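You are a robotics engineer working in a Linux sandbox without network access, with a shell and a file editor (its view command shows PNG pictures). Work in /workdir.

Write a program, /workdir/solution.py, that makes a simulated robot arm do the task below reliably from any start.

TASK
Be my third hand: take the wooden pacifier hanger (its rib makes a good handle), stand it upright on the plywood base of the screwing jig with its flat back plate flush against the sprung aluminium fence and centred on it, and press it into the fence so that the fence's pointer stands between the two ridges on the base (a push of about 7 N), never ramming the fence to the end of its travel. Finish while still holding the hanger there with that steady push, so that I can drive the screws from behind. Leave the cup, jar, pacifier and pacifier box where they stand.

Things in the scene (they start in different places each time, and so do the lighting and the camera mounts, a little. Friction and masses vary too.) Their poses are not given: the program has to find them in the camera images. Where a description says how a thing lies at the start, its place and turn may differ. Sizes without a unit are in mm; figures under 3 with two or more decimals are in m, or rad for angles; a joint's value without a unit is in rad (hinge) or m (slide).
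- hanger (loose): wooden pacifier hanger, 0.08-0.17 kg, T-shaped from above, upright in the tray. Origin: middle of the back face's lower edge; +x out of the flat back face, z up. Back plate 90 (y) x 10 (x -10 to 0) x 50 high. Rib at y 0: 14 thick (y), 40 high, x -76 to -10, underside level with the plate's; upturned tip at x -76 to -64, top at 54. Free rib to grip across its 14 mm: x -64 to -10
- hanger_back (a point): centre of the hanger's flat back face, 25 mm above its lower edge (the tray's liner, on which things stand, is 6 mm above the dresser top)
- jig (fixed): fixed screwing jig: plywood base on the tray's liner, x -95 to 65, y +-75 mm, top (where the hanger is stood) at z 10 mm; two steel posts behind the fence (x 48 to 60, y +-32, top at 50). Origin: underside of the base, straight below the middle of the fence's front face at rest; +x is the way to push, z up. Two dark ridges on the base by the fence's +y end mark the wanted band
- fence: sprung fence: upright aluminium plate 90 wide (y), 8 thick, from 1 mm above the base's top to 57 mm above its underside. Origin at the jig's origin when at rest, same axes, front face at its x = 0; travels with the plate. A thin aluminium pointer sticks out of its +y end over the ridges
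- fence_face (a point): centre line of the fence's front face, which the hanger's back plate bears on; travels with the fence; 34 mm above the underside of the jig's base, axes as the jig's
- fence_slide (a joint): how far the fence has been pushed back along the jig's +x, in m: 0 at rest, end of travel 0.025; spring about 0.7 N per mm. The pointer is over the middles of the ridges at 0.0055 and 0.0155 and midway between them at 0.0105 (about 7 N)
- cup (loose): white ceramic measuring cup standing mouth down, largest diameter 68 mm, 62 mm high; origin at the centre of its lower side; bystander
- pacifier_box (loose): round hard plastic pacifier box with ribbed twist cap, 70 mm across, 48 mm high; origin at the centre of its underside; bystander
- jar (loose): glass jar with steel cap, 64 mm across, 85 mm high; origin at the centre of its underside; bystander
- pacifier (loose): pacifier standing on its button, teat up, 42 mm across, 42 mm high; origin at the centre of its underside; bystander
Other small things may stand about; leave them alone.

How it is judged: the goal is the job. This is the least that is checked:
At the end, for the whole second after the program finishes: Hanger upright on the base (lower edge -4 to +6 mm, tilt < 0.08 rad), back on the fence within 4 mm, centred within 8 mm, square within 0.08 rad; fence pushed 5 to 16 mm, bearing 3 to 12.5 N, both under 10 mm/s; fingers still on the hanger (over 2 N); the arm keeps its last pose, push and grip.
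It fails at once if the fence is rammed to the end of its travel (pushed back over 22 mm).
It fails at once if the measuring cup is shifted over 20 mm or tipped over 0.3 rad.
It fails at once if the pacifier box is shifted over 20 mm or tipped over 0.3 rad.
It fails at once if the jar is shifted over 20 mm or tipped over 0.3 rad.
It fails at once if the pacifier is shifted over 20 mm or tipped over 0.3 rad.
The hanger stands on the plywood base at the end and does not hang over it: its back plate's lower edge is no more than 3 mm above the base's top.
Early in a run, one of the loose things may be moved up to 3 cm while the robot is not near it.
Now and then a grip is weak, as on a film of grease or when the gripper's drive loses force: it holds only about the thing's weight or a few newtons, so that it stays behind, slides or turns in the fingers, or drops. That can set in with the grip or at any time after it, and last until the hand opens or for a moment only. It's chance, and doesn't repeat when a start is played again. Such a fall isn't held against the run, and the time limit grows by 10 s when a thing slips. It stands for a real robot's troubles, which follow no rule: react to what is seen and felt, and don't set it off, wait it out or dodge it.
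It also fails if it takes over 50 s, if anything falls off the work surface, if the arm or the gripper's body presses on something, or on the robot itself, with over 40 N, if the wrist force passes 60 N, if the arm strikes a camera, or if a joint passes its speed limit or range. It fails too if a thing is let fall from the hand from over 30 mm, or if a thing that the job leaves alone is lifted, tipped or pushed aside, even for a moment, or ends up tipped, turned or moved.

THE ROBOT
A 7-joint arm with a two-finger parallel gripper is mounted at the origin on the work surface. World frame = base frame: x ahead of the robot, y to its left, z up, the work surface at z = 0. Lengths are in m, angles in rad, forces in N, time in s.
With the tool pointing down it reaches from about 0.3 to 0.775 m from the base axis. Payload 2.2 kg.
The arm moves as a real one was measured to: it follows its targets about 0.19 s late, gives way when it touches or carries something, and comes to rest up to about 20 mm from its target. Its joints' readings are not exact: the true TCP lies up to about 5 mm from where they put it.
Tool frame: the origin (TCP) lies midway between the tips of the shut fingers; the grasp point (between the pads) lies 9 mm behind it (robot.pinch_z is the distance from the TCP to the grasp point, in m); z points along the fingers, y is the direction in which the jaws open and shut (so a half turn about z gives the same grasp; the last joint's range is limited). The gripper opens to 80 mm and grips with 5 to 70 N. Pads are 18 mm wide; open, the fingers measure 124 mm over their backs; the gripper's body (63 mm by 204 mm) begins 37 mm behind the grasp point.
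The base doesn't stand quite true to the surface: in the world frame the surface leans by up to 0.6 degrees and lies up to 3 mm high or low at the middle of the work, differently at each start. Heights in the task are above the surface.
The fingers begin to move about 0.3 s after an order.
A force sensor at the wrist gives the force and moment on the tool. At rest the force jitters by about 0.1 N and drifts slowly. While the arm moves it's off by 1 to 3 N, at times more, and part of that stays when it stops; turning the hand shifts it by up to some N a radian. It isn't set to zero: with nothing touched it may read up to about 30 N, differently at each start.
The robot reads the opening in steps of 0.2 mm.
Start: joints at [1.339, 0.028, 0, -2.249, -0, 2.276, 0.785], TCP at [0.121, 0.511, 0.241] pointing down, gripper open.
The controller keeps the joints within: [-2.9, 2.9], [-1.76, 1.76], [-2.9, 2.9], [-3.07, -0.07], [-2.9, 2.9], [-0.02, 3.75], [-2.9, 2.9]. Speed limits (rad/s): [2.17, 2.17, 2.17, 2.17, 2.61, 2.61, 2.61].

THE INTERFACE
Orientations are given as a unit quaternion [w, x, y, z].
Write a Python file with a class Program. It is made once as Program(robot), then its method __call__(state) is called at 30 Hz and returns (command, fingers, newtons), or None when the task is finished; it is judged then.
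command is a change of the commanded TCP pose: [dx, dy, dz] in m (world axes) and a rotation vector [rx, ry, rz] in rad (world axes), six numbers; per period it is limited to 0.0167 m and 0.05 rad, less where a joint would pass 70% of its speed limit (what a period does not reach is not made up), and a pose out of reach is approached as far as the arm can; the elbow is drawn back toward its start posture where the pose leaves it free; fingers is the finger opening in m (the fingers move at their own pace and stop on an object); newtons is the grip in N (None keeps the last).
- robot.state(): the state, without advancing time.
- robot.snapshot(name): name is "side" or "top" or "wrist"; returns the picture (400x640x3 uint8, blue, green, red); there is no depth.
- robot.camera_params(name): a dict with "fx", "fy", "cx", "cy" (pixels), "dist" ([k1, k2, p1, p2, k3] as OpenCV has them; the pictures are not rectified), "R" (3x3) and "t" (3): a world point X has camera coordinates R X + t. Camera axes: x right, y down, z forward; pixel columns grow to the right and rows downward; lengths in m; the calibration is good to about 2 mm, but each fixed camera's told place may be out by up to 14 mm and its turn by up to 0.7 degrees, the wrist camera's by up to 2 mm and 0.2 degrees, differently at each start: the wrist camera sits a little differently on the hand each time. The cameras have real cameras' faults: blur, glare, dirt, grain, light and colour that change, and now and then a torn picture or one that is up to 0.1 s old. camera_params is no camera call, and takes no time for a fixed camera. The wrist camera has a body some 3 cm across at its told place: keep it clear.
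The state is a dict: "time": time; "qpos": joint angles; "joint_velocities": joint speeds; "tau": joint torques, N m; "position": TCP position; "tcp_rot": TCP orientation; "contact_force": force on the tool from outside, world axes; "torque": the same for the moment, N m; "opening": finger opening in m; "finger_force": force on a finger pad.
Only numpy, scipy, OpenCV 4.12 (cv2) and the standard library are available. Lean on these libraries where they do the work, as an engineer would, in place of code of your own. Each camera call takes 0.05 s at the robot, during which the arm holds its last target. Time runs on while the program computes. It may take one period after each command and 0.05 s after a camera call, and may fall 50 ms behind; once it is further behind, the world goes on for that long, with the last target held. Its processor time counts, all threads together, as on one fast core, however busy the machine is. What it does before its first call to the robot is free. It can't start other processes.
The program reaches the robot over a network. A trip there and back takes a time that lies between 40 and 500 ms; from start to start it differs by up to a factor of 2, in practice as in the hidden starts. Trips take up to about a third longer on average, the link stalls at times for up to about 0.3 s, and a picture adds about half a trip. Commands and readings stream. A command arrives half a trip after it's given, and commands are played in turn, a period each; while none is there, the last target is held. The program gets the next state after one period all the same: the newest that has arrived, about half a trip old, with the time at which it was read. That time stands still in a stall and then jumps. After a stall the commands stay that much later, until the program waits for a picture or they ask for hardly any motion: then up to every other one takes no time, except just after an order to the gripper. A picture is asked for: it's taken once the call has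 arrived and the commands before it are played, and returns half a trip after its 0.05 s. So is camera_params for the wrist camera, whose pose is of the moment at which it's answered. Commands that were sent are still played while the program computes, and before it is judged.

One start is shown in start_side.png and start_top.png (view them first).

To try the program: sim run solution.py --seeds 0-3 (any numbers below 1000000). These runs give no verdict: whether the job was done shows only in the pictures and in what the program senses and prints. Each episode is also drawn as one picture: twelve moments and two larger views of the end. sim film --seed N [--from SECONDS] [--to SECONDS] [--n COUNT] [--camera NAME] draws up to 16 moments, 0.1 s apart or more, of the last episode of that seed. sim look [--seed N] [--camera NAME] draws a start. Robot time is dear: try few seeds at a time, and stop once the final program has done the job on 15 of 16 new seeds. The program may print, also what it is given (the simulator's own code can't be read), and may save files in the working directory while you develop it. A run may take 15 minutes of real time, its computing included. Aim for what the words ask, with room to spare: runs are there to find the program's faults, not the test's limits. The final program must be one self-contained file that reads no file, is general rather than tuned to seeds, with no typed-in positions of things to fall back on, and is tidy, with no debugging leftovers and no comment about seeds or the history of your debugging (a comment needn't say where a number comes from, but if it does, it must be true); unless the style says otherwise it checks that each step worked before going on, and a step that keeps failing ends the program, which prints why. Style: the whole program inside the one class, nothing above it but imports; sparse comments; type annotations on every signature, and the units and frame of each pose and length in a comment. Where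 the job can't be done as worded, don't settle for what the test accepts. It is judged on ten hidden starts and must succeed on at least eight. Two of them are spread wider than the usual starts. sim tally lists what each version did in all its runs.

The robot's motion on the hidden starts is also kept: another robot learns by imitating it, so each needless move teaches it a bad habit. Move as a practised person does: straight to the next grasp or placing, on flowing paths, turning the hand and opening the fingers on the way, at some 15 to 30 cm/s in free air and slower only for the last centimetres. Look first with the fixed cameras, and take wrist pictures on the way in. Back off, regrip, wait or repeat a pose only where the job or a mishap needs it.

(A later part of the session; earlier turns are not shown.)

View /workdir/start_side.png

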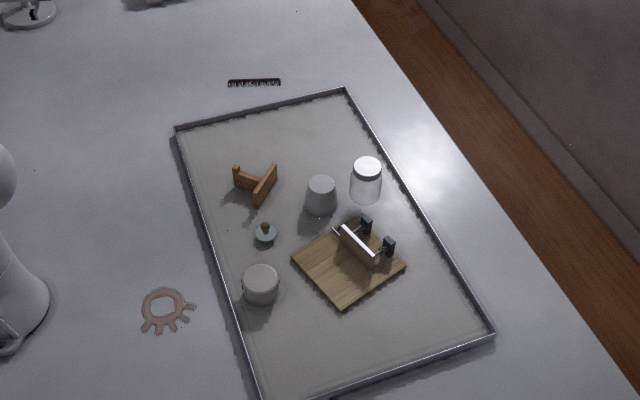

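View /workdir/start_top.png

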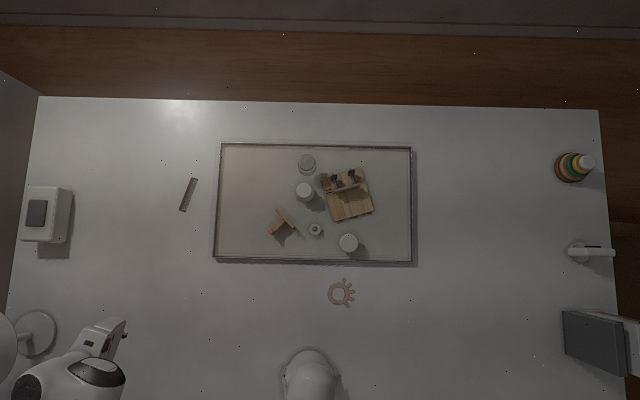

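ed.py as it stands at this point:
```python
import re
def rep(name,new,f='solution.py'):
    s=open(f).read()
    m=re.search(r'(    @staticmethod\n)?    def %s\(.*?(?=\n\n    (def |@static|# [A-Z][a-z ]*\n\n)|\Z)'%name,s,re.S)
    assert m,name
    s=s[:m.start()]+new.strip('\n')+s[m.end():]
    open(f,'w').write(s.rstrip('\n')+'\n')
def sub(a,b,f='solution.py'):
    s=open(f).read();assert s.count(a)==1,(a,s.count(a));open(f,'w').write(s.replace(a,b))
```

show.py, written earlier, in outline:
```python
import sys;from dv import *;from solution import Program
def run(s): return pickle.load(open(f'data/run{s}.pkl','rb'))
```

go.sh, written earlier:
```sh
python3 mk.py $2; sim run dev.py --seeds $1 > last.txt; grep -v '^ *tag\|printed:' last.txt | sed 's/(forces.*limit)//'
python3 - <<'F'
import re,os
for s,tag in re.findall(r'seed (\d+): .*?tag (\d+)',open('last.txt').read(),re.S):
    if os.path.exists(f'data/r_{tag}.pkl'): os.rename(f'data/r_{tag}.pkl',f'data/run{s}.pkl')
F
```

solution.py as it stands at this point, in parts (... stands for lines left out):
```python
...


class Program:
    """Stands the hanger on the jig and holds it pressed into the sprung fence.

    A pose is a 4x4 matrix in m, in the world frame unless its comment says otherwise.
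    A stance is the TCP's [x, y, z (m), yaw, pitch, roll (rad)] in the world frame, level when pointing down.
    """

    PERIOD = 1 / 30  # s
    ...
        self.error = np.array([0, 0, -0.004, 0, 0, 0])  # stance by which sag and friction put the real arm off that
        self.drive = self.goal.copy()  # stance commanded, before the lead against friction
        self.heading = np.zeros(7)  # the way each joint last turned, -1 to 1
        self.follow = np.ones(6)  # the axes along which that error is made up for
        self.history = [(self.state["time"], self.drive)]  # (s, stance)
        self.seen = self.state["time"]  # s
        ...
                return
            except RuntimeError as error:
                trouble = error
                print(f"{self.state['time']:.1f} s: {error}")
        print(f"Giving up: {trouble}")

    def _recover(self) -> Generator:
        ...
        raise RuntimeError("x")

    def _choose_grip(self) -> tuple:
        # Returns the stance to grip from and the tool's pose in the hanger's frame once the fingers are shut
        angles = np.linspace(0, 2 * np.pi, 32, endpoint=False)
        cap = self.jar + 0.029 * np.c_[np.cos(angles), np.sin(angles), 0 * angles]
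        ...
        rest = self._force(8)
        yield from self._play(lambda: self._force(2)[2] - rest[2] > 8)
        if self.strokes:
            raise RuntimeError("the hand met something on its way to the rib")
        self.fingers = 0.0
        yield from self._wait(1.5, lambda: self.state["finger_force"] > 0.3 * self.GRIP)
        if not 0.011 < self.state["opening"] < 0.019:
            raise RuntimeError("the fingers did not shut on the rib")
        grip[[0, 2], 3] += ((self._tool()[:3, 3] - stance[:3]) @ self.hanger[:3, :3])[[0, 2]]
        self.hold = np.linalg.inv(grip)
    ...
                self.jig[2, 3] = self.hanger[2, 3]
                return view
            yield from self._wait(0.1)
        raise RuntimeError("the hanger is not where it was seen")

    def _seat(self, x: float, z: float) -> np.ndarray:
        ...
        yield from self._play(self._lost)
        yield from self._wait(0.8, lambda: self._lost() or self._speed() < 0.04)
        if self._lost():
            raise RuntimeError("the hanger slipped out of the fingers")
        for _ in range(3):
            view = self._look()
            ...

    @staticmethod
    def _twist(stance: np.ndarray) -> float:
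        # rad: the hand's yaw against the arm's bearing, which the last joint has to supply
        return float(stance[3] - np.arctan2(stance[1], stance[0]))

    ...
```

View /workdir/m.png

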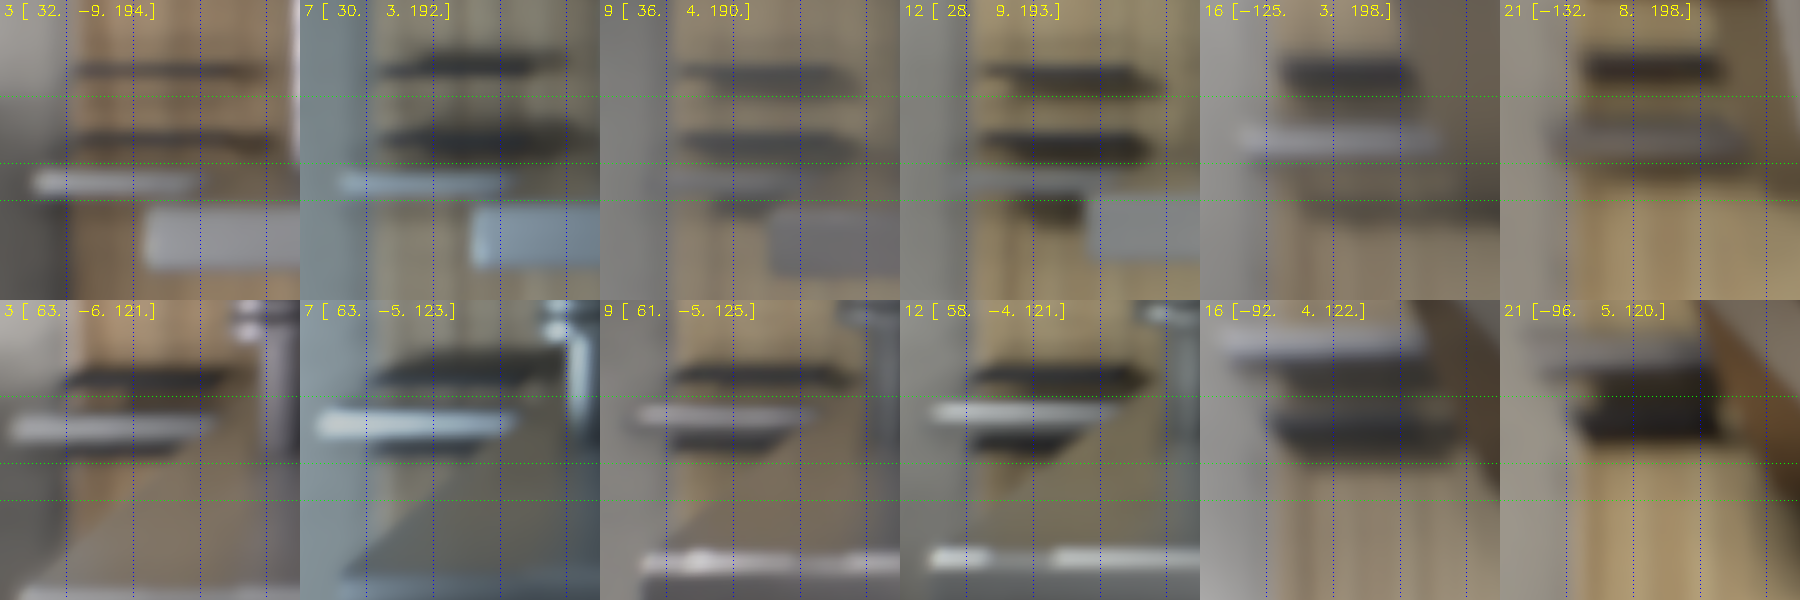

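```bash
cd /workdir; cp solution.py v1.py; cat > solution.py <<'E'
import itertools
from typing import Any, Callable, Generator, Optional

import cv2
import numpy as np
from scipy.spatial.transform import Rotation


class Program:
    """Stands the hanger on the jig and holds it pressed into the sprung fence.

    Lengths are in m and angles in rad, in the world frame, unless a comment says otherwise.
    A pose is a 4x4 matrix. A stance is the TCP's [x, y, z, yaw, pitch, roll], level when pointing down.
    """

    PERIOD = 1 / 30  # s
    LINER = 0.006  # m, world z of the tray's liner
    CLEAR = 0.112  # m, world z that passes over everything in the tray
    BASE = 0.010  # m, jig frame: z of the base's top
    PUSH = 0.0105  # m, jig frame: x of the fence's face with the pointer midway between the ridges
    GAP = 0.010  # m, jig frame: along x between hanger and fence at touchdown
    OPEN = 0.040  # m between the fingers on the way to the rib
    GRIP = 45.0  # N
    TWIST = (-1.95, 3.52)  # rad, hand's yaw against the arm's bearing that keeps the last joint in range
    # Boxes [low corner, high corner], m: hanger frame, jig frame (fence at rest), tool frame
    HANGER = 1e-3 * np.array([[[-10, -45, 0], [0, 45, 50]], [[-76, -7, 0], [-10, 7, 40]],
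                              [[-76, -7, 40], [-64, 7, 54]]])
    FRAME = 1e-3 * np.array([[[-95, -75, 0], [65, 75, 10]], [[48, 22, 10], [60, 42, 50]],
                             [[48, -42, 10], [60, -22, 50]], [[8.5, 53, 10], [10.5, 73, 13]],
                             [[18.5, 53, 10], [20.5, 73, 13]]])
    FENCE = 1e-3 * np.array([[[0, -45, 11], [8, 45, 57]], [[3, 45, 16], [5, 76, 21]]])
    JIG = np.concatenate([FRAME[:3], FENCE[:1]])
    PALM = 1e-3 * np.array([[-31.5, -102, -130], [31.5, 102, -46]])
    FINGER = 1e-3 * np.array([[[-10, 0, -20], [10, 12, 1]], [[-11, 0, -32], [11, 19, -20]],
                              [[-12, 0, -50], [12, 27, -32]]])
    # Per joint: offset (m), length (m) and twist (quarter turns) of its link, and its lag from friction (rad)
    LINKS = ((0, 0.333, 0), (0, 0, -1), (0, 0.316, 1), (0.0825, 0, 1), (-0.0825, 0.384, -1), (0, 0, 1), (0.088, 0, 1))
    DRAG = 1e-3 * np.array([2, 7, 2, 8, 4, 11, 12])

    def __init__(self, robot: Any) -> None:
        cv2.setNumThreads(1)
        self.robot = robot
        self.state = robot.state()
        self.lenses = {name: robot.camera_params(name) for name in ("top", "side", "wrist")}
        self.mount = np.linalg.inv(self._tool()) @ self._camera_pose("wrist")  # wrist camera's pose, tool frame
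        self.goal = self._stance(self._tool())  # stance at which the strokes under way end
        self.aim = self.goal.copy()  # stance wanted now
        self.drive = self.goal.copy()  # the same, less the error
        self.sent = self.goal.copy()  # the same, with a lead against friction
        self.lagged = self.goal.copy()  # stance that a late but exact arm would have now
        self.error = np.zeros(6)  # stance by which sag and load put the real arm off that
        self.follow = np.ones(6)  # the axes along which the error is tracked
        self.heading = np.zeros(7)  # the way each joint last turned, -1 to 1
        self.history = [(self.state["time"], self.drive)]  # (s, stance)
        self.seen = self.state["time"]  # s
        self.trip = 0.06  # s, over the network and back
        self.strokes: list = []
        self.forces = [np.array(self.state["contact_force"])]  # N, world axes
        self.rest = self.forces[0]  # N, world axes: the reading with nothing touched
        self.fingers = 0.08  # m
        self.hold: Optional[np.ndarray] = None  # hanger's pose in the tool frame while it is gripped
        self.weak = False  # the finger force has sagged during this grip
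        self.berth: Optional[np.ndarray] = None  # stance at which the hanger last stood, while the hand is over it
        self.jig, self.hanger = np.eye(4), np.eye(4)  # poses
        self.jig_sighted = False
        self.jar = np.zeros(3)  # m, world: middle of its cap
        self.jar_room = 0.015  # m to be kept between it and the hand
        self.steps = self._job()

    def __call__(self, state: dict) -> Optional[tuple]:
        self.state = state
        return next(self.steps, None)

    # The job

    def _job(self) -> Generator:
        self._survey()
        trouble = None
        for _ in range(6):
            try:
                astride = trouble is not None and (yield from self._recover())
                if not astride:
                    yield from self._approach()
                yield from self._grip(astride)
                yield from self._carry()
                yield from self._press()
                return
            except RuntimeError as error:
                trouble = error
                print(f"{self.state['time']:.1f} s: {error}")
        print(f"Giving up: {trouble}")

    def _choose_grip(self) -> tuple:
        # The stance to grip from, and the tool's pose in the hanger's frame once the fingers are shut.
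        # The hand skews to spare the last joint, and shifts or leans to keep its body off the jar.
        angles = np.linspace(0, 2 * np.pi, 32, endpoint=False)
        cap = self.jar + 0.029 * np.c_[np.cos(angles), np.sin(angles), 0 * angles]
        pressed = self.jig @ self._pose([self.PUSH, 0, self.BASE])
        options = []
        for flip in (0.0, np.pi):
            down = self._pose([0, 0, -self.robot.pinch_z], flip, 0, np.pi)
            start, end = (self._stance(pose @ self._pose([-0.03, 0, 0]) @ down) for pose in (self.hanger, pressed))
            first, last = self._twist(start), self._twist(end)
            skew = np.clip(first, *self.TWIST) - first
            effort = (0.1 * (abs(first - self._twist(self.goal)) + abs(last - first)) + 0.05 * flip
                      + 4 * abs(skew) + 100 * abs(np.clip(last, *self.TWIST) - last))
            for x, z, lean in itertools.product((-0.028, -0.036, -0.044, -0.052), (0.031, 0.035),
                                                (0, -0.08, 0.08, -0.16, 0.16, -0.24, 0.24)):
                if x > -0.026 - 0.035 * abs(skew):
                    continue
                pinch = self._pose([x, 0, z])
                tool = self.hanger @ pinch @ self._pose([0, 0, 0], skew, 0, lean) @ down
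                cost = effort + 10 * (-0.028 - x) + 30 * (z - 0.031) + 4 * abs(lean)
                for pose, wanted in ((tool, self.jar_room), (pressed @ pinch @ down, 0.007)):
                    local = (cap - pose[:3, 3]) @ pose[:3, :3]
                    outside = np.maximum(self.PALM[0] - local, local - self.PALM[1])
                    room = np.min(np.linalg.norm(np.maximum(outside, 0), axis=1) + np.minimum(outside.max(1), 0))
                    cost += 300 * max(0.0, 0.005 - room) + 50 * max(0.0, wanted - room)
                options.append((cost, tool, start[3], pinch @ down))
        _, tool, yaw, grip = min(options, key=lambda option: option[0])
        return self._stance(tool, yaw), grip

    def _approach(self) -> Generator:
        stance, _ = self._choose_grip()
        above = np.r_[stance[:2] - 0.012 * self.hanger[:2, 0], max(self.CLEAR + 0.012, stance[2] + 0.07),
                      stance[3], 0, 0]
        self.fingers = self.OPEN
        span = self._stroke(np.r_[above[:2], self.goal[2], above[3:]])
        self._stroke(above, min(span, 1.4), max(0.0, span - 1.3))
        yield from self._arrive()
        for _ in range(3):
            view = self._look()
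            scores, poses = self._match(view, self.HANGER, self.hanger, np.radians(np.arange(-30, 31, 6)), 0.06)
            if self._sight_hanger(view, [self.hanger, poses[scores.argmax()]]):
                place, score = self._find_jar([view], self.jar, 0.045)
                if score > 0.5:
                    self.jar, self.jar_room = place, 0.009
                return
            yield from self._wait(0.1)
        raise RuntimeError("the hanger is not where it was seen")

    def _grip(self, astride: bool) -> Generator:
        stance, grip = self._choose_grip()
        self.rest = self._force(6)
        if astride:
            self._stroke(stance)
        else:  # come in from the rib's free end, so that the fingers pass well clear of the plate
            near = stance + np.r_[self.hanger[:3, :3] @ [-0.012, 0, 0.014], 0, 0, 0]
            delay = self._stroke(np.r_[near[:2], self.goal[2], near[3:]], 0.5) - 0.45
            self._stroke(near, 0.9, delay)
            self._stroke(stance, 0.7, delay + 0.55)
        yield from self._play(lambda: np.linalg.norm(self._force(2) - self.rest) > 8)
        if self.strokes:
            raise RuntimeError("the hand met something on its way to the rib")
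        self.fingers, self.berth = 0.0, stance
        yield from self._wait(1.3 + self.trip, lambda: self.state["finger_force"] > 0.6 * self.GRIP
                              and self.state["opening"] < 0.016)
        if not 0.011 < self.state["opening"] < 0.019:
            raise RuntimeError("the fingers did not shut on the rib")
        grip[[0, 2], 3] += ((self.state["position"] - stance[:3]) @ self.hanger[:3, :3])[[0, 2]]
        self.hold, self.weak = np.linalg.inv(grip), False

    def _seat(self, x: float, z: float) -> np.ndarray:
        # The stance that holds the hanger square and centred at x, z above the base (m, jig frame)
        return self._stance(self.jig @ self._pose([x, 0, self.BASE + z]) @ np.linalg.inv(self.hold))

    def _lost(self) -> bool:
        return self.state["opening"] < 0.009

    def _over_berth(self) -> bool:
        return self.berth is not None and bool(np.linalg.norm((self.aim - self.berth)[:2]) < 0.03)

    def _check_grip(self) -> None:
        if self._lost():
            raise RuntimeError("the hanger slipped out of the fingers")
        if self.weak:
            raise RuntimeError("the grip went weak")

    def _carry(self) -> Generator:
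        local = np.linalg.inv(self.jig) @ self.hanger
        x, y, z = local[:3, 3]
        if self.jig_sighted and -0.04 < x < 0.003 and abs(y) < 0.03 and z < 0.015 and self._angle(local) < 0.3:
            if abs(y) < 0.003 and self._angle(local) < 0.04:
                return
            self._stroke(self._seat(-self.GAP - 0.005, 0.014), 0.7)
            yield from self._arrive(self._lost)
        else:
            above = self._seat(-self.GAP - 0.005, self.CLEAR - self.LINER - self.BASE)
            self._stroke(np.r_[self.goal[:2], max(above[2], self.goal[2] + 0.02), self.goal[3:]], 0.9)
            span = self._stroke(above, 0.8, 0.6)
            self._stroke(above - [0, 0, 0.02, 0, 0, 0], 0.5, 0.2 + span)
            yield from self._arrive(lambda: self._lost() or self.weak and self._over_berth())
            if self._lost() or self.strokes:
                self._check_grip()
            self.berth = None
            yield from self._aim_at_jig()
        self._check_grip()
        if not (yield from self._set_down(self._seat(-self.GAP, 0.0), 0.012)):
            self._check_grip()
            raise RuntimeError("the hanger did not come to bear on the base")

    def _aim_at_jig(self) -> Generator:
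        for _ in range(3):
            view = self._look()
            held = self._sight_hold(view, self.HANGER)
            view["blind"].append((view["tool"] @ self.hold, self.HANGER))
            boxes = np.concatenate([self.FRAME, self.FENCE])
            guess = self._scan(view, boxes, [self.jig], (0.04, 0.04, 0), 0.002)
            pose, share = self._fit(view, boxes, guess, [0.01, 0.01, 0.005, 0.01, 0.01, 0.1])
            if share > 0.45:
                self.jig, self.jig_sighted = pose, True
                if held:
                    return
            self._check_grip()
            yield from self._wait(0.05)
        raise RuntimeError("the hanger has shifted in the fingers" if self.jig_sighted else "the jig is not in sight")

    def _set_down(self, stance: np.ndarray, slow: float) -> Generator:
        # Lowers the hanger to stance, the last slow (m) of the way gently; returns whether it came to bear
        self.rest = self._force(6)

        def bears() -> bool:
            near = self.state["position"][2] < stance[2] + slow - 0.004
            return self._force(2)[2] - self.rest[2] > (2.5 if near else 6.0)

        low = np.r_[stance[:2], min(self.goal[2], stance[2] + slow), stance[3:]]
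        delay = self._stroke(np.r_[low[:2], self.goal[2], low[3:]], 0.5) - 0.4
        delay += self._stroke(low, 0.3 + 8 * (self.goal[2] - low[2]), delay) - 0.25
        self._stroke(stance - [0, 0, 0.025, 0, 0, 0], (low[2] - stance[2] + 0.025) / 0.02, delay, 0.2)
        yield from self._play(lambda: self._lost() or bears() or self.state["position"][2] < stance[2] - 0.005)
        self._halt()
        overrun = max(0.0, self.lagged[2] - self.drive[2])  # m that the commands are ahead of the arm
        self.goal[2] += overrun
        self.drive[2] += overrun
        self.berth = np.r_[self.goal[:2], self.state["position"][2], self.goal[3:]]
        return not self._lost() and bears()

    def _press(self) -> Generator:
        give = 0.011  # m by which the arm yields to the spring
        for _ in range(4):
            yield from self._push(give)
            give, before = 0.0, self.hold
            local = self._inspect()
            yield from self._wait(0.1)
            self._check_grip()
            if local is None:
                continue
            shift = np.linalg.inv(before) @ self.hold
            if np.linalg.norm(shift[:3, 3]) > 0.005 or self._angle(shift) > 0.1:
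                raise RuntimeError("the hanger slid in the fingers under the push")
            if abs(local[1, 3]) > 0.005 or local[2, 3] > self.BASE + 0.004 or self._angle(local) > 0.06:
                raise RuntimeError("the hanger does not sit square and centred on the base")
            if abs(local[0, 3] - self.PUSH) < 0.0022 and self._thrust() > 4.0:
                print(f"Holding: fence pushed back {1e3 * local[0, 3]:.1f} mm, {1e3 * local[1, 3]:.1f} mm off centre")
                return
        raise RuntimeError("the push could not be confirmed")

    def _thrust(self) -> float:
        # N along the jig's x
        return float((self.rest - self._force(3)) @ self.jig[:3, 0])

    def _push(self, give: float) -> Generator:
        # Slides the hanger to its place with a light downward load; give (m) is added as the spring takes up
        target, along = self._seat(self.PUSH, 0.0), self.jig[:3, 0]
        way = np.sign((target[:3] - self.state["position"]) @ along)
        self.follow[:] = [1, 1, 0, 0, 0, 0]
        span = self._stroke(np.r_[target[:2], self.goal[2:]], 1.0 if give else 0.4)
        for time in np.arange(0.0, 3.0, self.PERIOD):
            if 0.5 < time < 1.1:
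                self.error[:2] -= along[:2] * give * self.PERIOD / 0.6
            self.error[2] += np.clip(3.0 - (self._force(3) - self.rest)[2], -4, 2) * 0.0025 * self.PERIOD
            short = (target[:3] - self.state["position"] - (0.25 + self.trip) * self._velocity()[:3]) @ along
            if self.weak or way > 0 and self._thrust() > 14.0 or time > span and way * short < 0.0008:
                break
            yield self._command()
        self._halt()
        self.follow[:] = 0
        self._check_grip()
        yield from self._wait(0.15)
        yield from self._wait(0.6, lambda: self._speed() < 0.006)

    def _inspect(self) -> Optional[np.ndarray]:
        # The pressed hanger's pose in the jig's frame, if the wrist camera makes both out
        view = self._look()
        boxes = np.concatenate([self.HANGER, self.FENCE - [0, 0, self.BASE]])
        if not self._sight_hold(view, boxes):
            return None
        view["blind"].append((view["tool"] @ self.hold, boxes))
        pose, share = self._fit(view, self.FRAME, self.jig, [0.001, 0.001, 0.0005, 0.003, 0.003, 0.005], (8, 5, 3, 3))
        if share > 0.45:
            self.jig = pose
        return np.linalg.inv(self.jig) @ view["tool"] @ self.hold

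    def _recover(self) -> Generator:
        # Puts the hanger down if it is held and finds it anew; returns whether the open fingers are astride the rib
        self._halt()
        self.follow[:] = 1
        if self.hold is not None:
            if not self._lost():
                yield from self._put_down()
            fallen = self._tool() @ self.hold
            self.hanger = self._pose([*fallen[:2, 3], self.hanger[2, 3]], self._yaw(fallen))
        low = self._over_berth() and self.state["position"][2] < self.berth[2] + 0.012 and not self._lost()
        self.hold, self.fingers = None, self.OPEN
        if low:
            yield from self._wait(1.2 + self.trip, lambda: self.state["opening"] > self.OPEN - 0.005)
            view = self._look()
            if self._sight_hanger(view, self._standing(view, np.radians([-8, -4, 0, 4, 8]), 0.018, 0.0015)):
                change = self._choose_grip()[0] - self.goal
                if np.linalg.norm(change[:3]) < 0.03 and np.linalg.norm(change[3:]) < 0.3:
                    return True
        self.berth = None
        for height in (0.15, 0.27):  # m, world z of the TCP
            self._stroke(np.r_[self.goal[:2], max(height, self.goal[2]), self.goal[3], 0, 0])
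            yield from self._arrive()
            view = self._look()
            places = [self._apply(self.hanger, np.array([-0.04, 0, 0]))] + self._blobs([view], 0.07, self.jig, 2)
            guesses = [self._search([view], self.HANGER, [place], z)[0] for place in places for z in (0.0, 0.055)]
            if np.linalg.norm((self.jig - self.hanger)[:2, 3]) < 0.2:
                guesses += self._standing(view, np.radians(np.arange(-48, 49, 8)), 0.06, 0.003)
            if self._sight_hanger(view, guesses):
                return False
        raise RuntimeError("the hanger is not to be seen standing upright")

    def _put_down(self) -> Generator:
        pressing = self.berth is not None and np.linalg.norm(self.berth[:2] - self._seat(0.0, 0.0)[:2]) < 0.05
        if pressing and self.jig_sighted:
            self.error[:2] = self.lagged[:2] = 0.0
            self._stroke(np.r_[self._seat(-0.006, 0.0)[:2], self.berth[2], self.goal[3:]], 0.8)
        elif self.berth is not None:
            self._stroke(self.berth, 0.3 + 8 * abs(self.goal[2] - self.berth[2]))
        else:
            yield from self._set_down(self._seat(-0.02, 0.0), 0.035)
        yield from self._arrive(self._lost)
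        self._halt()

    # Motion

    def _tool(self) -> np.ndarray:
        pose = self._pose(self.state["position"])
        pose[:3, :3] = Rotation.from_quat(self.state["tcp_rot"], scalar_first=True).as_matrix()
        return pose

    def _stance(self, tool: np.ndarray, near: Optional[float] = None) -> np.ndarray:
        # The yaw is taken within half a turn of near (rad), or else of the middle of the last joint's range
        yaw, pitch, roll = Rotation.from_matrix(tool[:3, :3] * [1, -1, -1]).as_euler("ZYX")
        if near is None:
            near = np.arctan2(tool[1, 3], tool[0, 3]) + np.mean(self.TWIST)
        return np.r_[tool[:3, 3], near + (yaw - near + np.pi) % (2 * np.pi) - np.pi, pitch, roll]

    @staticmethod
    def _twist(stance: np.ndarray) -> float:
        # rad: the hand's yaw against the arm's bearing
        return float(stance[3] - np.arctan2(stance[1], stance[0]))

    def _force(self, count: int) -> np.ndarray:
        # N, world axes: mean of the last readings
        return np.mean(self.forces[-count:], axis=0)

    def _jacobian(self) -> np.ndarray:
        # Change of stance (m, rad) per rad of each joint
        frame, axes, places = np.eye(4), [], []
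        for (offset, length, twist), angle in zip(self.LINKS, self.state["qpos"]):
            c, s, k = np.cos(angle), np.sin(angle), 1 - abs(twist)
            frame = frame @ [[c, -s, 0, offset], [k * s, k * c, -twist, -twist * length],
                             [twist * s, twist * c, k, k * length], [0, 0, 0, 1]]
            axes.append(frame[:3, 2])
            places.append(frame[:3, 3])
        turns = (np.array(axes) @ self._pose([0, 0, 0], self.aim[3])[:3, :3])[:, ::-1]
        return np.c_[np.cross(axes, self.state["position"] - np.array(places)), turns].T

    def _velocity(self) -> np.ndarray:
        # Stance per s
        return self._jacobian() @ self.state["joint_velocities"]

    def _speed(self) -> float:
        # m/s of the TCP, counting turns at a radius of 0.1 m
        return float(np.linalg.norm(self._velocity() * [1, 1, 1, 0.1, 0.1, 0.1]))

    def _stroke(self, stance: np.ndarray, least: float = 0.4, delay: float = 0.0, ramp: float = 0.55) -> float:
        # Adds a smooth move to stance, overlapping those under way. Times in s; returns how long it takes.
        change = stance - self.goal
        cruise = max(np.linalg.norm(change[:3]) / 0.29, np.linalg.norm(change[3:]) / 1.25,
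                     abs(self._twist(stance) - self._twist(self.goal)) / 1.4)
        span = max(least, cruise + min(cruise, ramp))
        self.strokes.append({"age": -delay, "span": span, "ramp": min(ramp, span / 2), "change": change})
        self.goal = stance.copy()
        return span

    def _halt(self) -> None:
        if self.strokes:
            self.strokes, self.goal = [], self.aim.copy()

    def _play(self, until: Optional[Callable[[], bool]] = None) -> Generator:
        while self.strokes and not (until and until()):
            yield self._command()

    def _wait(self, seconds: float, until: Optional[Callable[[], bool]] = None) -> Generator:
        for _ in range(round(seconds / self.PERIOD)):
            if until and until():
                return
            yield self._command()

    def _arrive(self, until: Optional[Callable[[], bool]] = None) -> Generator:
        # Plays the strokes and lets the late arm slow down enough for a sharp picture
        yield from self._play(until)
        yield from self._wait(0.8 + self.trip, lambda: bool(until and until()) or self._speed() < 0.045
                              and np.linalg.norm((self.lagged - self.drive)[:3]) < 0.008)

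    def _observe(self) -> None:
        elapsed = self.state["time"] - self.seen
        if elapsed <= 0:
            return
        self.seen = self.state["time"]
        self.forces = self.forces[-10:] + [np.array(self.state["contact_force"])]
        self.weak = self.hold is not None and (self.weak or self.state["finger_force"] < 0.5 * self.GRIP)
        times, stances = map(np.array, zip(*self.history))
        pull = np.array([np.interp(self.seen - 0.15 - self.trip, times, axis) for axis in stances.T]) - self.lagged
        self.lagged = self.lagged + pull * (1 - np.exp(-elapsed / 0.08))
        scale = np.array([1, 1, 1, 0.2, 0.2, 0.2])  # m per m and per rad
        off, pull = (self._stance(self._tool(), self.lagged[3]) - self.lagged - self.error) * scale, pull * scale
        off -= pull * (pull @ off) / (pull @ pull + 0.003 ** 2)  # being late along the path is not sag
        rate = 3.0 / (1 + np.linalg.norm(pull) / 0.005 + self._speed() / 0.04)
        limit = np.array([0.04, 0.04, 0.04, 0.1, 0.1, 0.1])
        self.error += self.follow * np.clip(off, -0.008, 0.008) / scale * rate * min(elapsed, 0.07)
        self.error = np.clip(self.error, -limit, limit)

    def _command(self) -> tuple:
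        self._observe()
        self.aim = self.goal.copy()
        for stroke in self.strokes:
            stroke["age"] += self.PERIOD
            span, ramp = stroke["span"], stroke["ramp"]
            ages = np.maximum([stroke["age"], stroke["age"] - span + ramp], 0)
            eased = np.minimum(ages, ramp)
            rise, fall = (eased - ramp / np.pi * np.sin(np.pi * eased / ramp)) / 2 + ages - eased
            self.aim -= stroke["change"] * (1 - (rise - fall) / (span - ramp))
        self.strokes = [stroke for stroke in self.strokes if stroke["age"] < stroke["span"]]
        jacobian, drive = self._jacobian(), self.aim - self.error
        self.heading = np.clip(self.heading + np.linalg.pinv(jacobian) @ (drive - self.drive) / 0.004, -1, 1)
        self.drive = drive
        step = drive + jacobian @ (self.DRAG * self.heading) - self.sent
        step /= max(1.0, np.linalg.norm(step[:3]) / 0.016, np.linalg.norm(step[3:]) / 0.048)
        before, self.sent = self.sent, self.sent + step
        turn = Rotation.from_euler("ZYX", self.sent[3:]) * Rotation.from_euler("ZYX", before[3:]).inv()
        clock = max(self.state["time"], self.history[-1][0] + self.PERIOD)
        self.history = self.history[-45:] + [(clock, drive.copy())]
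        return np.r_[step[:3], turn.as_rotvec()], self.fingers, self.GRIP

    # Geometry

    @staticmethod
    def _pose(place: Any, yaw: float = 0.0, pitch: float = 0.0, roll: float = 0.0) -> np.ndarray:
        # place (m) and angles (rad) in the frame that the pose is to be in
        pose = np.eye(4)
        if yaw or pitch or roll:
            pose[:3, :3] = Rotation.from_euler("ZYX", [yaw, pitch, roll]).as_matrix()
        pose[:3, 3] = place
        return pose

    @staticmethod
    def _apply(pose: np.ndarray, points: np.ndarray) -> np.ndarray:
        # points (m) from the pose's own frame into the one it is given in
        return points @ pose[:3, :3].T + pose[:3, 3]

    @staticmethod
    def _yaw(pose: np.ndarray) -> float:
        return float(np.arctan2(pose[1, 0], pose[0, 0]))

    @staticmethod
    def _angle(pose: np.ndarray) -> float:
        return float(Rotation.from_matrix(pose[:3, :3]).magnitude())

    @staticmethod
    def _corners(boxes: np.ndarray) -> np.ndarray:
        return np.array([list(itertools.product(*box.T)) for box in boxes])

    @staticmethod
    def _edges(boxes: np.ndarray) -> tuple:
        # Points on the boxes' free edges (m, thing's frame) and the edges' directions
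        points, along = [], []
        for k, box in enumerate(boxes):
            others = np.delete(boxes, k, 0)
            for axis, i, j in itertools.product(range(3), range(2), range(2)):
                line = np.empty((int((box[1, axis] - box[0, axis]) / 0.0039), 3))
                line[:, axis] = np.linspace(box[0, axis] + 0.002, box[1, axis] - 0.002, len(line))
                line[:, axis - 1], line[:, axis - 2] = box[i, axis - 1], box[j, axis - 2]
                seam = np.all((line[:, None] > others[:, 0] - 1e-4) & (line[:, None] < others[:, 1] + 1e-4), -1)
                points.append(line[~seam.any(1)])
                along.append(np.tile(np.eye(3)[axis], (len(points[-1]), 1)))
        return np.vstack(points), np.vstack(along)

    # Finding things

    def _survey(self) -> None:
        level = [0.01, 0.01, 1e-4, 1e-3, 1e-3, 0.1]  # m and rad: free only within the tray's plane
        for _ in range(3):
            views = self._fixed_views()
            rough = self._search(views, self.JIG, self._blobs(views, 0.15, None, 1), 0.0)
            fits = []
            for quarter in range(4):  # the base is nearly square: the fence and posts tell which way it faces
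                spin = self._pose([-0.015, 0, 0], quarter * np.pi / 2) @ self._pose([0.015, 0, 0])
                fits.append([])
                for view, pose in zip(views, rough):
                    scores, poses = self._match(view, self.JIG, pose @ spin, np.radians([-8, -4, 0, 4, 8]), 0.012)
                    fits[-1].append(self._fit(view, self.JIG, poses[scores.argmax()], level, (5, 4, 3, 2, 2)))
            jigs = max(fits, key=lambda pair: pair[0][1] + pair[1][1])
            rough = self._search(views, self.HANGER, self._blobs(views, 0.07, jigs[0][0], 2), 0.0)
            hangers = [self._fit(view, self.HANGER, pose, level, (3, 2, 2)) for view, pose in zip(views, rough)]
            gaps = [(top - side)[:3, 3] for (top, _), (side, _) in (jigs, hangers)]
            if np.linalg.norm(gaps[0] - gaps[1]) < 0.025 and min(share for _, share in jigs + hangers) > 0.45:
                break
        for sign, view, (jig, _), (hanger, _) in zip((-1, 1), views, jigs, hangers):
            for pose in (view["pose"], jig, hanger):  # split the two cameras' disagreement
                pose[:3, 3] += sign * (gaps[0] + gaps[1]) / 4
        self.jig, self.hanger = (max(pair, key=lambda fit: fit[1])[0] for pair in (jigs, hangers))
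        self.jar, _ = self._find_jar(views, (self.jig + self.hanger)[:3, 3] / 2, (0.3, 0.4))

    def _sight_hanger(self, view: dict, guesses: list) -> bool:
        # Takes the best of the guessed poses as the standing hanger's, if the picture bears it out
        pose, share = max((self._fit(view, self.HANGER, guess, [0.01, 0.01, 0.008, 0.03, 0.03, 0.1])
                           for guess in guesses), key=lambda fit: fit[1])
        if share > 0.6:
            self.hanger = pose if pose[2, 2] < np.cos(0.05) else self._pose(pose[:3, 3], self._yaw(pose))
        return share > 0.6

    def _standing(self, view: dict, turns: np.ndarray, reach: float, step: float) -> list:
        # Likely poses of the hanger within reach (m) of where it was, on the liner and on the jig's base
        view["blind"].append((self.jig, self.FENCE[:1]))
        spins = [self._pose([-0.03, 0, 0], turn) @ self._pose([0.03, 0, 0]) for turn in turns]
        levels = [self._pose([*self.hanger[:2, 3], self.jig[2, 3] + z], self._yaw(self.hanger)) for z in (0, self.BASE)]
        return [self._scan(view, self.HANGER, [level @ spin for spin in spins], (reach, reach, 0), step)
                for level in levels]

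    def _sight_hold(self, view: dict, boxes: np.ndarray) -> bool:
        # Refines the hanger's pose in the hand; boxes (m, hanger frame) are the hanger and what it bears on
        expected = view["tool"] @ self.hold
        spread = [0.001, 0.001, 0.001, 0.03, 0.03, 0.03]  # m and rad, hanger frame
        pose, share = self._fit(view, boxes, expected, spread, (12, 8, 5, 3, 3))
        if share < 0.7:
            pinch = self._pose(np.linalg.inv(self.hold)[:3, 3])
            turned = [expected @ pinch @ self._pose([0, 0, 0], 0, pitch) @ np.linalg.inv(pinch)
                      for pitch in (-0.12, -0.06, 0, 0.06, 0.12)]
            guess = self._scan(view, boxes, turned, (0.012, 0, 0.009), 0.001)
            slipped, better = self._fit(view, boxes, guess, spread, (8, 5, 3, 3))
            if better > share + 0.1:
                pose, share = slipped, better
        if share > 0.5:
            self.hold = np.linalg.inv(view["tool"]) @ pose
        return share > 0.5

    def _find_jar(self, views: list, centre: np.ndarray, half: Any) -> tuple:
        # The middle of the steel cap within half (m) of centre, and its score: a ring, bluer than its surroundings
        step, centre = 0.002, np.r_[centre[:2], min(self.hanger[2, 3], self.LINER) + 0.085]
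        x, y = np.mgrid[-18:19, -18:19]
        ring, angle = np.exp(-0.5 * (np.hypot(x, y) - 0.027 / step) ** 2), 2 * np.arctan2(x, y)
        total = 0.0
        for view in views:
            colour, grid = self._plan(view, "colour", centre, np.add(half, 20 * step), step)
            grain = cv2.split(self._grain(colour))
            rings = sum(cv2.filter2D(part, -1, ring * wave(angle)) for part, wave in zip(grain, (np.cos, np.sin)))
            wood = cv2.log(colour[..., 2] / colour[..., 0])
            wood = np.minimum(wood - np.median(wood), 0.1)
            blue = np.clip(cv2.blur(wood, (51, 51)) - cv2.blur(wood, (19, 19)), -0.05, 0.12)
            total = total + (cv2.dilate(rings, np.ones((3, 3))) / ring.sum() + 2.5 * blue) / len(views)
        _, score, _, (col, row) = cv2.minMaxLoc(cv2.blur(total, (3, 3))[20:-20, 20:-20])
        return grid[row + 20, col + 20], score

    def _blobs(self, views: list, size: float, jig: Optional[np.ndarray], count: int) -> list:
        # Centres of the most wood-coloured patches of about that size (m) within the arm's reach, off the jig
        step, total = 0.008, 0.0
        for view in views:
            plan, grid = self._plan(view, "wood", np.array([0.5, 0, 0.03]), (0.36, 0.6), step)
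            plan = cv2.morphologyEx(plan, cv2.MORPH_TOPHAT, np.ones((25, 25), np.uint8))
            if jig is not None:
                local = self._apply(np.linalg.inv(jig), grid)
                plan[(np.abs(local[..., 0] + 0.015) < 0.1) & (np.abs(local[..., 1]) < 0.095)] = 0
            total = total + cv2.GaussianBlur(np.clip(plan - 0.1, 0, 0.5), (0, 0), size / 3 / step)
        radius = np.linalg.norm(grid[..., :2], axis=-1)
        total[(radius < 0.3) | (radius > 0.82)] = 0
        found = []
        for _ in range(count):
            found.append(grid.reshape(-1, 3)[total.argmax()])
            total[np.linalg.norm(grid - found[-1], axis=-1) < size] = 0
        return found

    def _search(self, views: list, boxes: np.ndarray, places: list, height: float) -> list:
        # Per view, the thing's best upright pose over all turns and places, standing height (m) above the liner
        options = []
        for place in places:
            guess = self._pose([*(place - self._corners(boxes).mean((0, 1)))[:2], self.LINER + height])
            matches = [self._match(view, boxes, guess, np.radians(np.arange(0, 360, 10)), 0.045) for view in views]
            total = sum(scores for scores, _ in matches)
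            options.append((total.max(), [poses[total.argmax()] for _, poses in matches]))
        return max(options, key=lambda option: option[0])[1]

    def _match(self, view: dict, boxes: np.ndarray, guess: np.ndarray, turns: np.ndarray, reach: float) -> tuple:
        # Slides the thing's wooden shape up to reach (m) from the guessed pose: a score and a pose per turn (rad)
        jig = boxes is self.JIG
        step, half = (0.004, 0.14) if jig else (0.003, 0.09)
        corners = self._apply(guess, self._corners(boxes))
        centre = corners[0].mean(0) if jig else (corners.min((0, 1)) + corners.max((0, 1))) / 2
        plan, _ = self._plan(view, "wood", centre, half + reach, step)
        plan = np.clip(plan - np.percentile(plan, 30), -0.1, 0.6).astype(np.float32)
        eye, n = view["pose"][:3, 3], round(half / step)
        scores, poses = [], []
        for turn in turns:
            spin = self._pose(centre, turn) @ self._pose(-centre)
            points = self._apply(spin, corners)
            points = eye + (points - eye) * (centre[2] - eye[2]) / (points[..., 2:] - eye[2])
            cells = (16 * ((points - centre)[..., 1::-1] / step + n)).astype(np.int32)
            shape = np.zeros((2 * n + 1, 2 * n + 1), np.uint8)
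            for k, box in enumerate(cells):
                cv2.fillConvexPoly(shape, cv2.convexHull(box), 60 if jig and k else 255, cv2.LINE_AA, 4)
            shape = cv2.GaussianBlur(shape.astype(np.float32) / 255, (0, 0), 0.8)
            kernel = shape - cv2.GaussianBlur(shape, (0, 0), 0.012 / step) + 0.3 * jig * (shape - shape.mean())
            response = cv2.matchTemplate(plan, kernel, cv2.TM_CCORR) / np.linalg.norm(kernel)
            _, best, _, (col, row) = cv2.minMaxLoc(response)
            shift = (np.array([row, col]) - (np.array(response.shape) - 1) / 2) * step
            scores.append(best)
            poses.append(self._pose([*shift, 0]) @ spin @ guess)
        return np.array(scores), poses

    def _scan(self, view: dict, boxes: np.ndarray, guesses: list, reach: tuple, step: float) -> np.ndarray:
        # The guessed pose that lies best on the picture's edges when shifted up to reach (m) along its own axes
        if "grain" not in view:
            view["grain"] = self._grain(view["colour"])
        edges = self._edges(boxes)
        shifts = np.array(list(itertools.product(*(range(-round(r / step), round(r / step) + 1) for r in reach))))
        best = -np.inf, guesses[0]
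        for guess in guesses:
            local, _, tangent = self._outline(view, boxes, guess, edges)
            if len(local) < 20:
                continue
            every = slice(None, None, 1 + len(local) // 90)
            moves = step * shifts @ guess[:3, :3].T
            pixels = self._project(view, self._apply(guess, local[every]) + moves[:, None])
            tx, ty = tangent[every].T
            scores = np.sum(cv2.remap(view["grain"], pixels, None, cv2.INTER_LINEAR)
                            * np.c_[ty * ty - tx * tx, -2 * tx * ty], axis=2).mean(1)
            if scores.max() > best[0]:
                best = scores.max(), self._pose(moves[scores.argmax()]) @ guess
        return best[1]

    def _fit(self, view: dict, boxes: np.ndarray, guess: np.ndarray, spread: list,
             spans: tuple = (7, 5, 3, 2, 2)) -> tuple:
        # Draws the thing's edges onto the picture's, searching spans (pixels) in turn. The guessed pose may be out
        # by spread along (m) and about (rad) its own axes. Returns the pose and the share of its edges found.
        edges, prior = self._edges(boxes), 1 / np.square(spread)
        pose, moved, share = guess.copy(), np.zeros(6), 0.0
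        for span in spans:
            local, pixels, tangent = self._outline(view, boxes, pose, edges)
            if len(local) < 20:
                return guess, 0.0
            normal = tangent[:, ::-1] * [1, -1]
            miss, trust = self._nearest_edges(view, pixels, normal, span)
            nudges = list(np.eye(3)) + [np.cross(axis, local) for axis in np.eye(3)]
            jacobian = np.stack([np.sum((self._project(view, self._apply(pose, local + 1e-3 * nudge)) - pixels)
                                        * normal, 1) / 1e-3 for nudge in nudges], 1)
            change = np.zeros(6)
            for scale in (0.8, 0.5, 0.35, 0.3):
                weight = trust / (1 + ((miss - jacobian @ change) / (scale * span)) ** 2) ** 2 / 4
                change = np.linalg.solve(jacobian.T * weight @ jacobian + np.diag(prior),
                                         jacobian.T @ (weight * miss) - prior * moved)
            moved += change
            pose = pose @ self._pose(change[:3], *change[:2:-1])
            share = float(np.mean((np.abs(miss - jacobian @ change) < 0.55 * span) & (trust > 0.25)))
        return pose, share

    # Pictures

    def _camera_pose(self, name: str) -> np.ndarray:
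        inverse = self._pose(self.lenses[name]["t"])
        inverse[:3, :3] = self.lenses[name]["R"]
        return np.linalg.inv(inverse)

    def _view(self, picture: np.ndarray, lens: dict, pose: np.ndarray) -> dict:
        # pose: the camera's; blind: (pose, boxes) of what stands in its way
        colour = cv2.GaussianBlur(cv2.medianBlur(picture, 3).astype(np.float32), (0, 0), 0.7) + 6
        return {"colour": colour, "wood": cv2.log(colour[..., 2] / colour[..., 0]), "lens": lens,
                "pose": pose, "blind": []}

    def _fixed_views(self) -> list:
        start = self.robot.state()["time"]
        pictures = {name: self.robot.snapshot(name) for name in ("top", "side")}
        self.trip = float(np.clip((self.robot.state()["time"] - start - 0.1) / 3, 0.04, 0.5))
        return [self._view(picture, self.lenses[name], self._camera_pose(name)) for name, picture in pictures.items()]

    def _look(self) -> dict:
        before, start = self._stance(self._tool(), self.aim[3]), self.state["time"]
        picture = self.robot.snapshot("wrist")
        self.state = self.robot.state()
        after = self._stance(self._tool(), self.aim[3])
        stance = after + (before - after) * min(1.0, 0.04 / max(self.state["time"] - start, 1e-3))
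        tool = self._pose(stance[:3], stance[3], stance[4], stance[5] + np.pi)
        finger = self.FINGER + [0, self.state["opening"] / 2, 0]
        hand = np.concatenate([[self.PALM], finger, np.sort(finger * [1, -1, 1], axis=1)])
        view = self._view(picture, self.lenses["wrist"], tool @ self.mount)
        view.update(tool=tool, blind=[(tool, hand)])
        return view

    @staticmethod
    def _project(view: dict, points: np.ndarray) -> np.ndarray:
        # points (m, world) to pixels
        lens = view["lens"]
        local = (points - view["pose"][:3, 3]) @ view["pose"][:3, :3]
        flat = local[..., :2] / np.maximum(local[..., 2:], 1e-3)
        flat = flat * (1 + lens["dist"][0] * np.minimum(np.sum(flat * flat, -1, keepdims=True), 4))
        return (flat * [lens["fx"], lens["fy"]] + [lens["cx"], lens["cy"]]).astype(np.float32)

    def _plan(self, view: dict, key: str, centre: np.ndarray, half: Any, step: float) -> tuple:
        # The picture laid on the level plane half (m) around centre (m, world), rows along x, and its cells' places
        nx, ny = (np.broadcast_to(half, 2) / step).round().astype(int)
        grid = np.mgrid[-nx:nx + 1, -ny:ny + 1, 0:1][..., 0].transpose(1, 2, 0) * step + centre
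        pixels = self._project(view, grid)
        return cv2.remap(view[key], pixels, None, cv2.INTER_LINEAR, borderMode=cv2.BORDER_REPLICATE), grid

    def _hidden(self, view: dict, points: np.ndarray, solids: list) -> np.ndarray:
        # Which points (m, world) lie behind the solids, given as (pose, boxes)
        hidden = np.zeros(len(points), bool)
        for pose, boxes in solids:
            inverse = np.linalg.inv(pose)
            eye = self._apply(inverse, view["pose"][:3, 3])
            rays = (self._apply(inverse, points) - eye + 1e-9)[:, None]
            low, high = (boxes[:, 0] + 2e-4 - eye) / rays, (boxes[:, 1] - 2e-4 - eye) / rays
            enter, leave = np.minimum(low, high).max(-1), np.maximum(low, high).min(-1)
            hidden |= ((enter < leave) & (enter < 1) & (leave > 0)).any(1)
        return hidden

    def _outline(self, view: dict, boxes: np.ndarray, pose: np.ndarray, edges: tuple) -> tuple:
        # The visible edge points (m, thing's frame), their pixels and their directions in the picture
        model, along = edges
        points = self._apply(pose, model)
        pixels = self._project(view, points)
        tangent = self._project(view, self._apply(pose, model + 1e-3 * along)) - pixels
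        length = np.linalg.norm(tangent, axis=1)
        keep = ~self._hidden(view, points, [(pose, boxes)] + view["blind"]) & (length > 0.3 * np.median(length))
        keep &= np.all((pixels > 6) & (pixels < np.array(view["wood"].shape[::-1]) - 6), axis=1)
        return model[keep], pixels[keep], tangent[keep] / length[keep, None]

    @staticmethod
    def _nearest_edges(view: dict, pixels: np.ndarray, normal: np.ndarray, span: float) -> tuple:
        # How far (pixels) along each normal the likeliest edge lies, and how clear it is (0 to 1)
        offsets = np.arange(-span - 1.5, span + 1.6, 0.5)
        probe, aside = pixels[:, None] + offsets[:, None] * normal[:, None], normal[:, None, ::-1] * [1, -1]
        profile = sum(cv2.remap(view["colour"], (probe + k * aside).astype(np.float32), None, cv2.INTER_LINEAR,
                                borderMode=cv2.BORDER_REPLICATE) for k in (-1.5, 0, 1.5))
        slope = (profile[:, 4:] - profile[:, :-4]) / profile.mean(1, keepdims=True)
        strength = np.hypot(slope.mean(-1), 2.5 * (slope[..., 2] - slope[..., 0]))
        before, here, after, offsets = strength[:, :-2], strength[:, 1:-1], strength[:, 2:], offsets[3:-3]
        merit = np.sqrt(here) * (here >= before) * (here > after) * np.exp(-0.7 * (offsets / span) ** 2)
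        at = np.arange(len(pixels)), merit.argmax(1)
        bend = np.minimum(before[at] - 2 * here[at] + after[at], -1e-6)
        miss = offsets[at[1]] + np.clip(0.25 * (before[at] - after[at]) / bend, -0.25, 0.25)
        return miss, np.clip(here[at] / 0.2, 0, 1) * (merit[at] > 0)

    @staticmethod
    def _grain(colour: np.ndarray) -> np.ndarray:
        # Edge normals as the cosine and sine of their doubled angle; near zero where there is no edge
        colour = cv2.GaussianBlur(cv2.log(colour), (0, 0), 0.8)
        cos = sin = power = 0.0
        for layer in (colour[..., 1], 2 * (colour[..., 2] - colour[..., 0])):
            gx, gy = cv2.Sobel(layer, -1, 1, 0) / 8, cv2.Sobel(layer, -1, 0, 1) / 8
            cos, sin, power = cos + gx * gx - gy * gy, sin + 2 * gx * gy, power + gx * gx + gy * gy
        return np.dstack([cos, sin]) / (power + 6 * np.median(power[::4, ::4]) + 2e-5)[..., None]
E
python3 - <<'E'
from ed import *
sub('''        pressing = self.berth is not None and np.linalg.norm(self.berth[:2] - self._seat(0.0, 0.0)[:2]) < 0.05
        if pressing and self.jig_sighted:
            self.error[:2] = self.lagged[:2] = 0.0
            self._stroke(np.r_[self._seat(-0.006, 0.0)[:2], self.berth[2], self.goal[3:]], 0.8)
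        elif self.berth is not None:
            self._stroke(self.berth, 0.3 + 8 * abs(self.goal[2] - self.berth[2]))
        else:
            yield from self._set_down(self._seat(-0.02, 0.0), 0.035)
        yield from self._arrive(self._lost)
        self._halt()
''','''        if self.berth is None:
            yield from self._set_down(self._seat(-0.02, 0.0), 0.035)
        else:  # also backs off the fence; the error that a load caused fades on the way
            self.goal, self.error = self.goal - self.error + self.unloaded, self.unloaded.copy()
            self._stroke(self.berth, 0.3 + 15 * np.linalg.norm((self.goal - self.berth)[:3]))
            yield from self._arrive(self._lost)
            self._halt()
''')
sub('''        self.follow = np.ones(6)''','''        self.unloaded = np.zeros(6)  # the error when the hanger was last gripped or set down
        self.follow = np.ones(6)''')
sub("self.fingers, self.berth = 0.0, stance","self.fingers, self.berth, self.unloaded = 0.0, stance, self.error.copy()")
sub('''self.state["position"][2], self.goal[3:]]
''','''self.state["position"][2], self.goal[3:]]
        self.unloaded = self.error.copy()
''')
sub("np.linalg.norm((self.aim - self.berth)[:2]) < 0.03","np.linalg.norm((self.aim - self.berth)[:2]) < 0.03")
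E
cat > t5.py <<'E'
from show import *
import time
class Rb:
    pinch_z=.0088
    def state(s): return {'time':0}
    def snapshot(s,n): s.n+=1;return s.d[n]
np.set_printoptions(precision=2)
for s in range(24):
    d=load(s);r=Rb();r.d=d;r.n=0;P.robot=r;P.lenses={c:d[c+'_p'] for c in('top','side')};t=time.time();P._survey();t=time.time()-t
    P.goal=np.array([.12,.51,.24,1.34,0,0]);P.jar_room=.009;t1=time.time();st,g=P._choose_grip()
    print(s,r.n,'%.2f %.3f'%(t,time.time()-t1),round(np.degrees(P._yaw(P.jig))),(P._apply(np.linalg.inv(P.hanger),P.jar)[:2]*1e3).round(),'grip',g[:3,3]*1e3,'flip',g[0,0]<0,'skew %.2f lean %.2f'%(np.arcsin(np.sin(st[3]-P._yaw(P.hanger))),st[5]))
E
python3 t5.py; bash go.sh 14,16,17,21 | grep -v drawn
```

```text
0 2 0.33 0.007 -20 [196. -54.] grip [-28.    0.   22.2] flip False skew -0.00 lean -0.00
1 2 0.31 0.007 18 [   9. -224.] grip [-28.    0.   22.2] flip False skew 0.00 lean -0.00
2 2 0.33 0.006 -17 [ -75. -121.] grip [-28.    0.   22.2] flip True skew 0.00 lean 0.24
3 2 0.34 0.007 3 [-230.   20.] grip [-28.    0.   22.2] flip False skew 0.00 lean 0.00
4 2 0.34 0.007 -17 [184. -69.] grip [-28.    0.   22.2] flip True skew -0.00 lean -0.00
5 2 0.32 0.007 -9 [-102.  233.] grip [-28.    0.   22.2] flip False skew 0.00 lean 0.00
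6 2 0.34 0.007 -5 [138.  10.] grip [-28.    0.   22.2] flip False skew 0.00 lean 0.00
7 2 0.34 0.008 -11 [-151. -193.] grip [-28.    0.   22.2] flip False skew 0.00 lean -0.00
8 2 0.34 0.007 11 [  21. -195.] grip [-28.    0.   22.2] flip False skew 0.00 lean 0.00
9 2 0.33 0.007 11 [71. 29.] grip [-28.    0.   22.2] flip False skew -0.00 lean -0.00
10 2 0.34 0.007 -15 [226. 100.] grip [-28.    0.   22.2] flip False skew -0.00 lean 0.00
11 2 0.34 0.007 -19 [ 208. -242.] grip [-28.    0.   22.2] flip False skew 0.00 lean -0.00
12 2 0.34 0.007 -14 [-133. -110.] grip [-28.    0.   22.2] flip False skew 0.00 lean -0.00
13 2 0.33 0.007 -10 [  24. -109.] grip [-44.    0.   22.2] flip False skew -0.00 lean 0.00
14 2 0.33 0.006 15 [ 90. 112.] grip [-44.    0.   22.2] flip False skew -0.29 lean -0.00
15 2 0.31 0.007 -18 [187. -99.] grip [-28.    0.   22.2] flip True skew 0.00 lean -0.00
16 2 0.32 0.005 -6 [ 81. -22.] grip [-28.    0.   22.2] flip True skew -0.00 lean 0.00
17 2 0.30 0.006 -6 [ 113. -125.] grip [-28.    0.   22.2] flip False skew -0.00 lean -0.00
18 2 0.31 0.007 -17 [-58. 317.] grip [-28.    0.   22.2] flip False skew 0.00 lean 0.00
19 2 0.30 0.007 -17 [  41. -139.] grip [-28.    0.   22.2] flip False skew 0.00 lean 0.00
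20 2 0.30 0.007 2 [-125.   49.] grip [-28.    0.   22.2] flip False skew 0.00 lean -0.00
21 2 0.32 0.005 -17 [ -62. -154.] grip [-28.    0.   22.2] flip True skew 0.00 lean -0.00
22 2 0.30 0.006 6 [ 70. 277.] grip [-28.    0.   22.2] flip False skew 0.00 lean -0.00
23 2 0.29 0.007 -16 [113.  43.] grip [-28.    0.   22.2] flip False skew -0.00 lean 0.00
seed 14: ran (15.27 s, 0.4 s of it while the program computed)
  peaks : {'wrist_N': 9.71, 'joint_speed': 0.57}
    Holding: fence pushed back 8.4 mm, 1.1 mm off centre
seed 16: ran (14.59 s, 0.42 s of it while the program computed)
  peaks : {'wrist_N': 8.74, 'joint_speed': 0.53}
    Holding: fence pushed back 10.0 mm, -1.6 mm off centre
seed 17: ran (15.76 s, 0.42 s of it while the program computed)
  peaks : {'wrist_N': 9.76, 'joint_speed': 0.56}
    Holding: fence pushed back 11.1 mm, -0.6 mm off centre
seed 21: ran (15.96 s, 0.41 s of it while the program computed)
  peaks : {'wrist_N': 8.78, 'joint_speed': 0.39}
    Holding: fence pushed back 12.0 mm, -0.8 mm off centre
4 run
```

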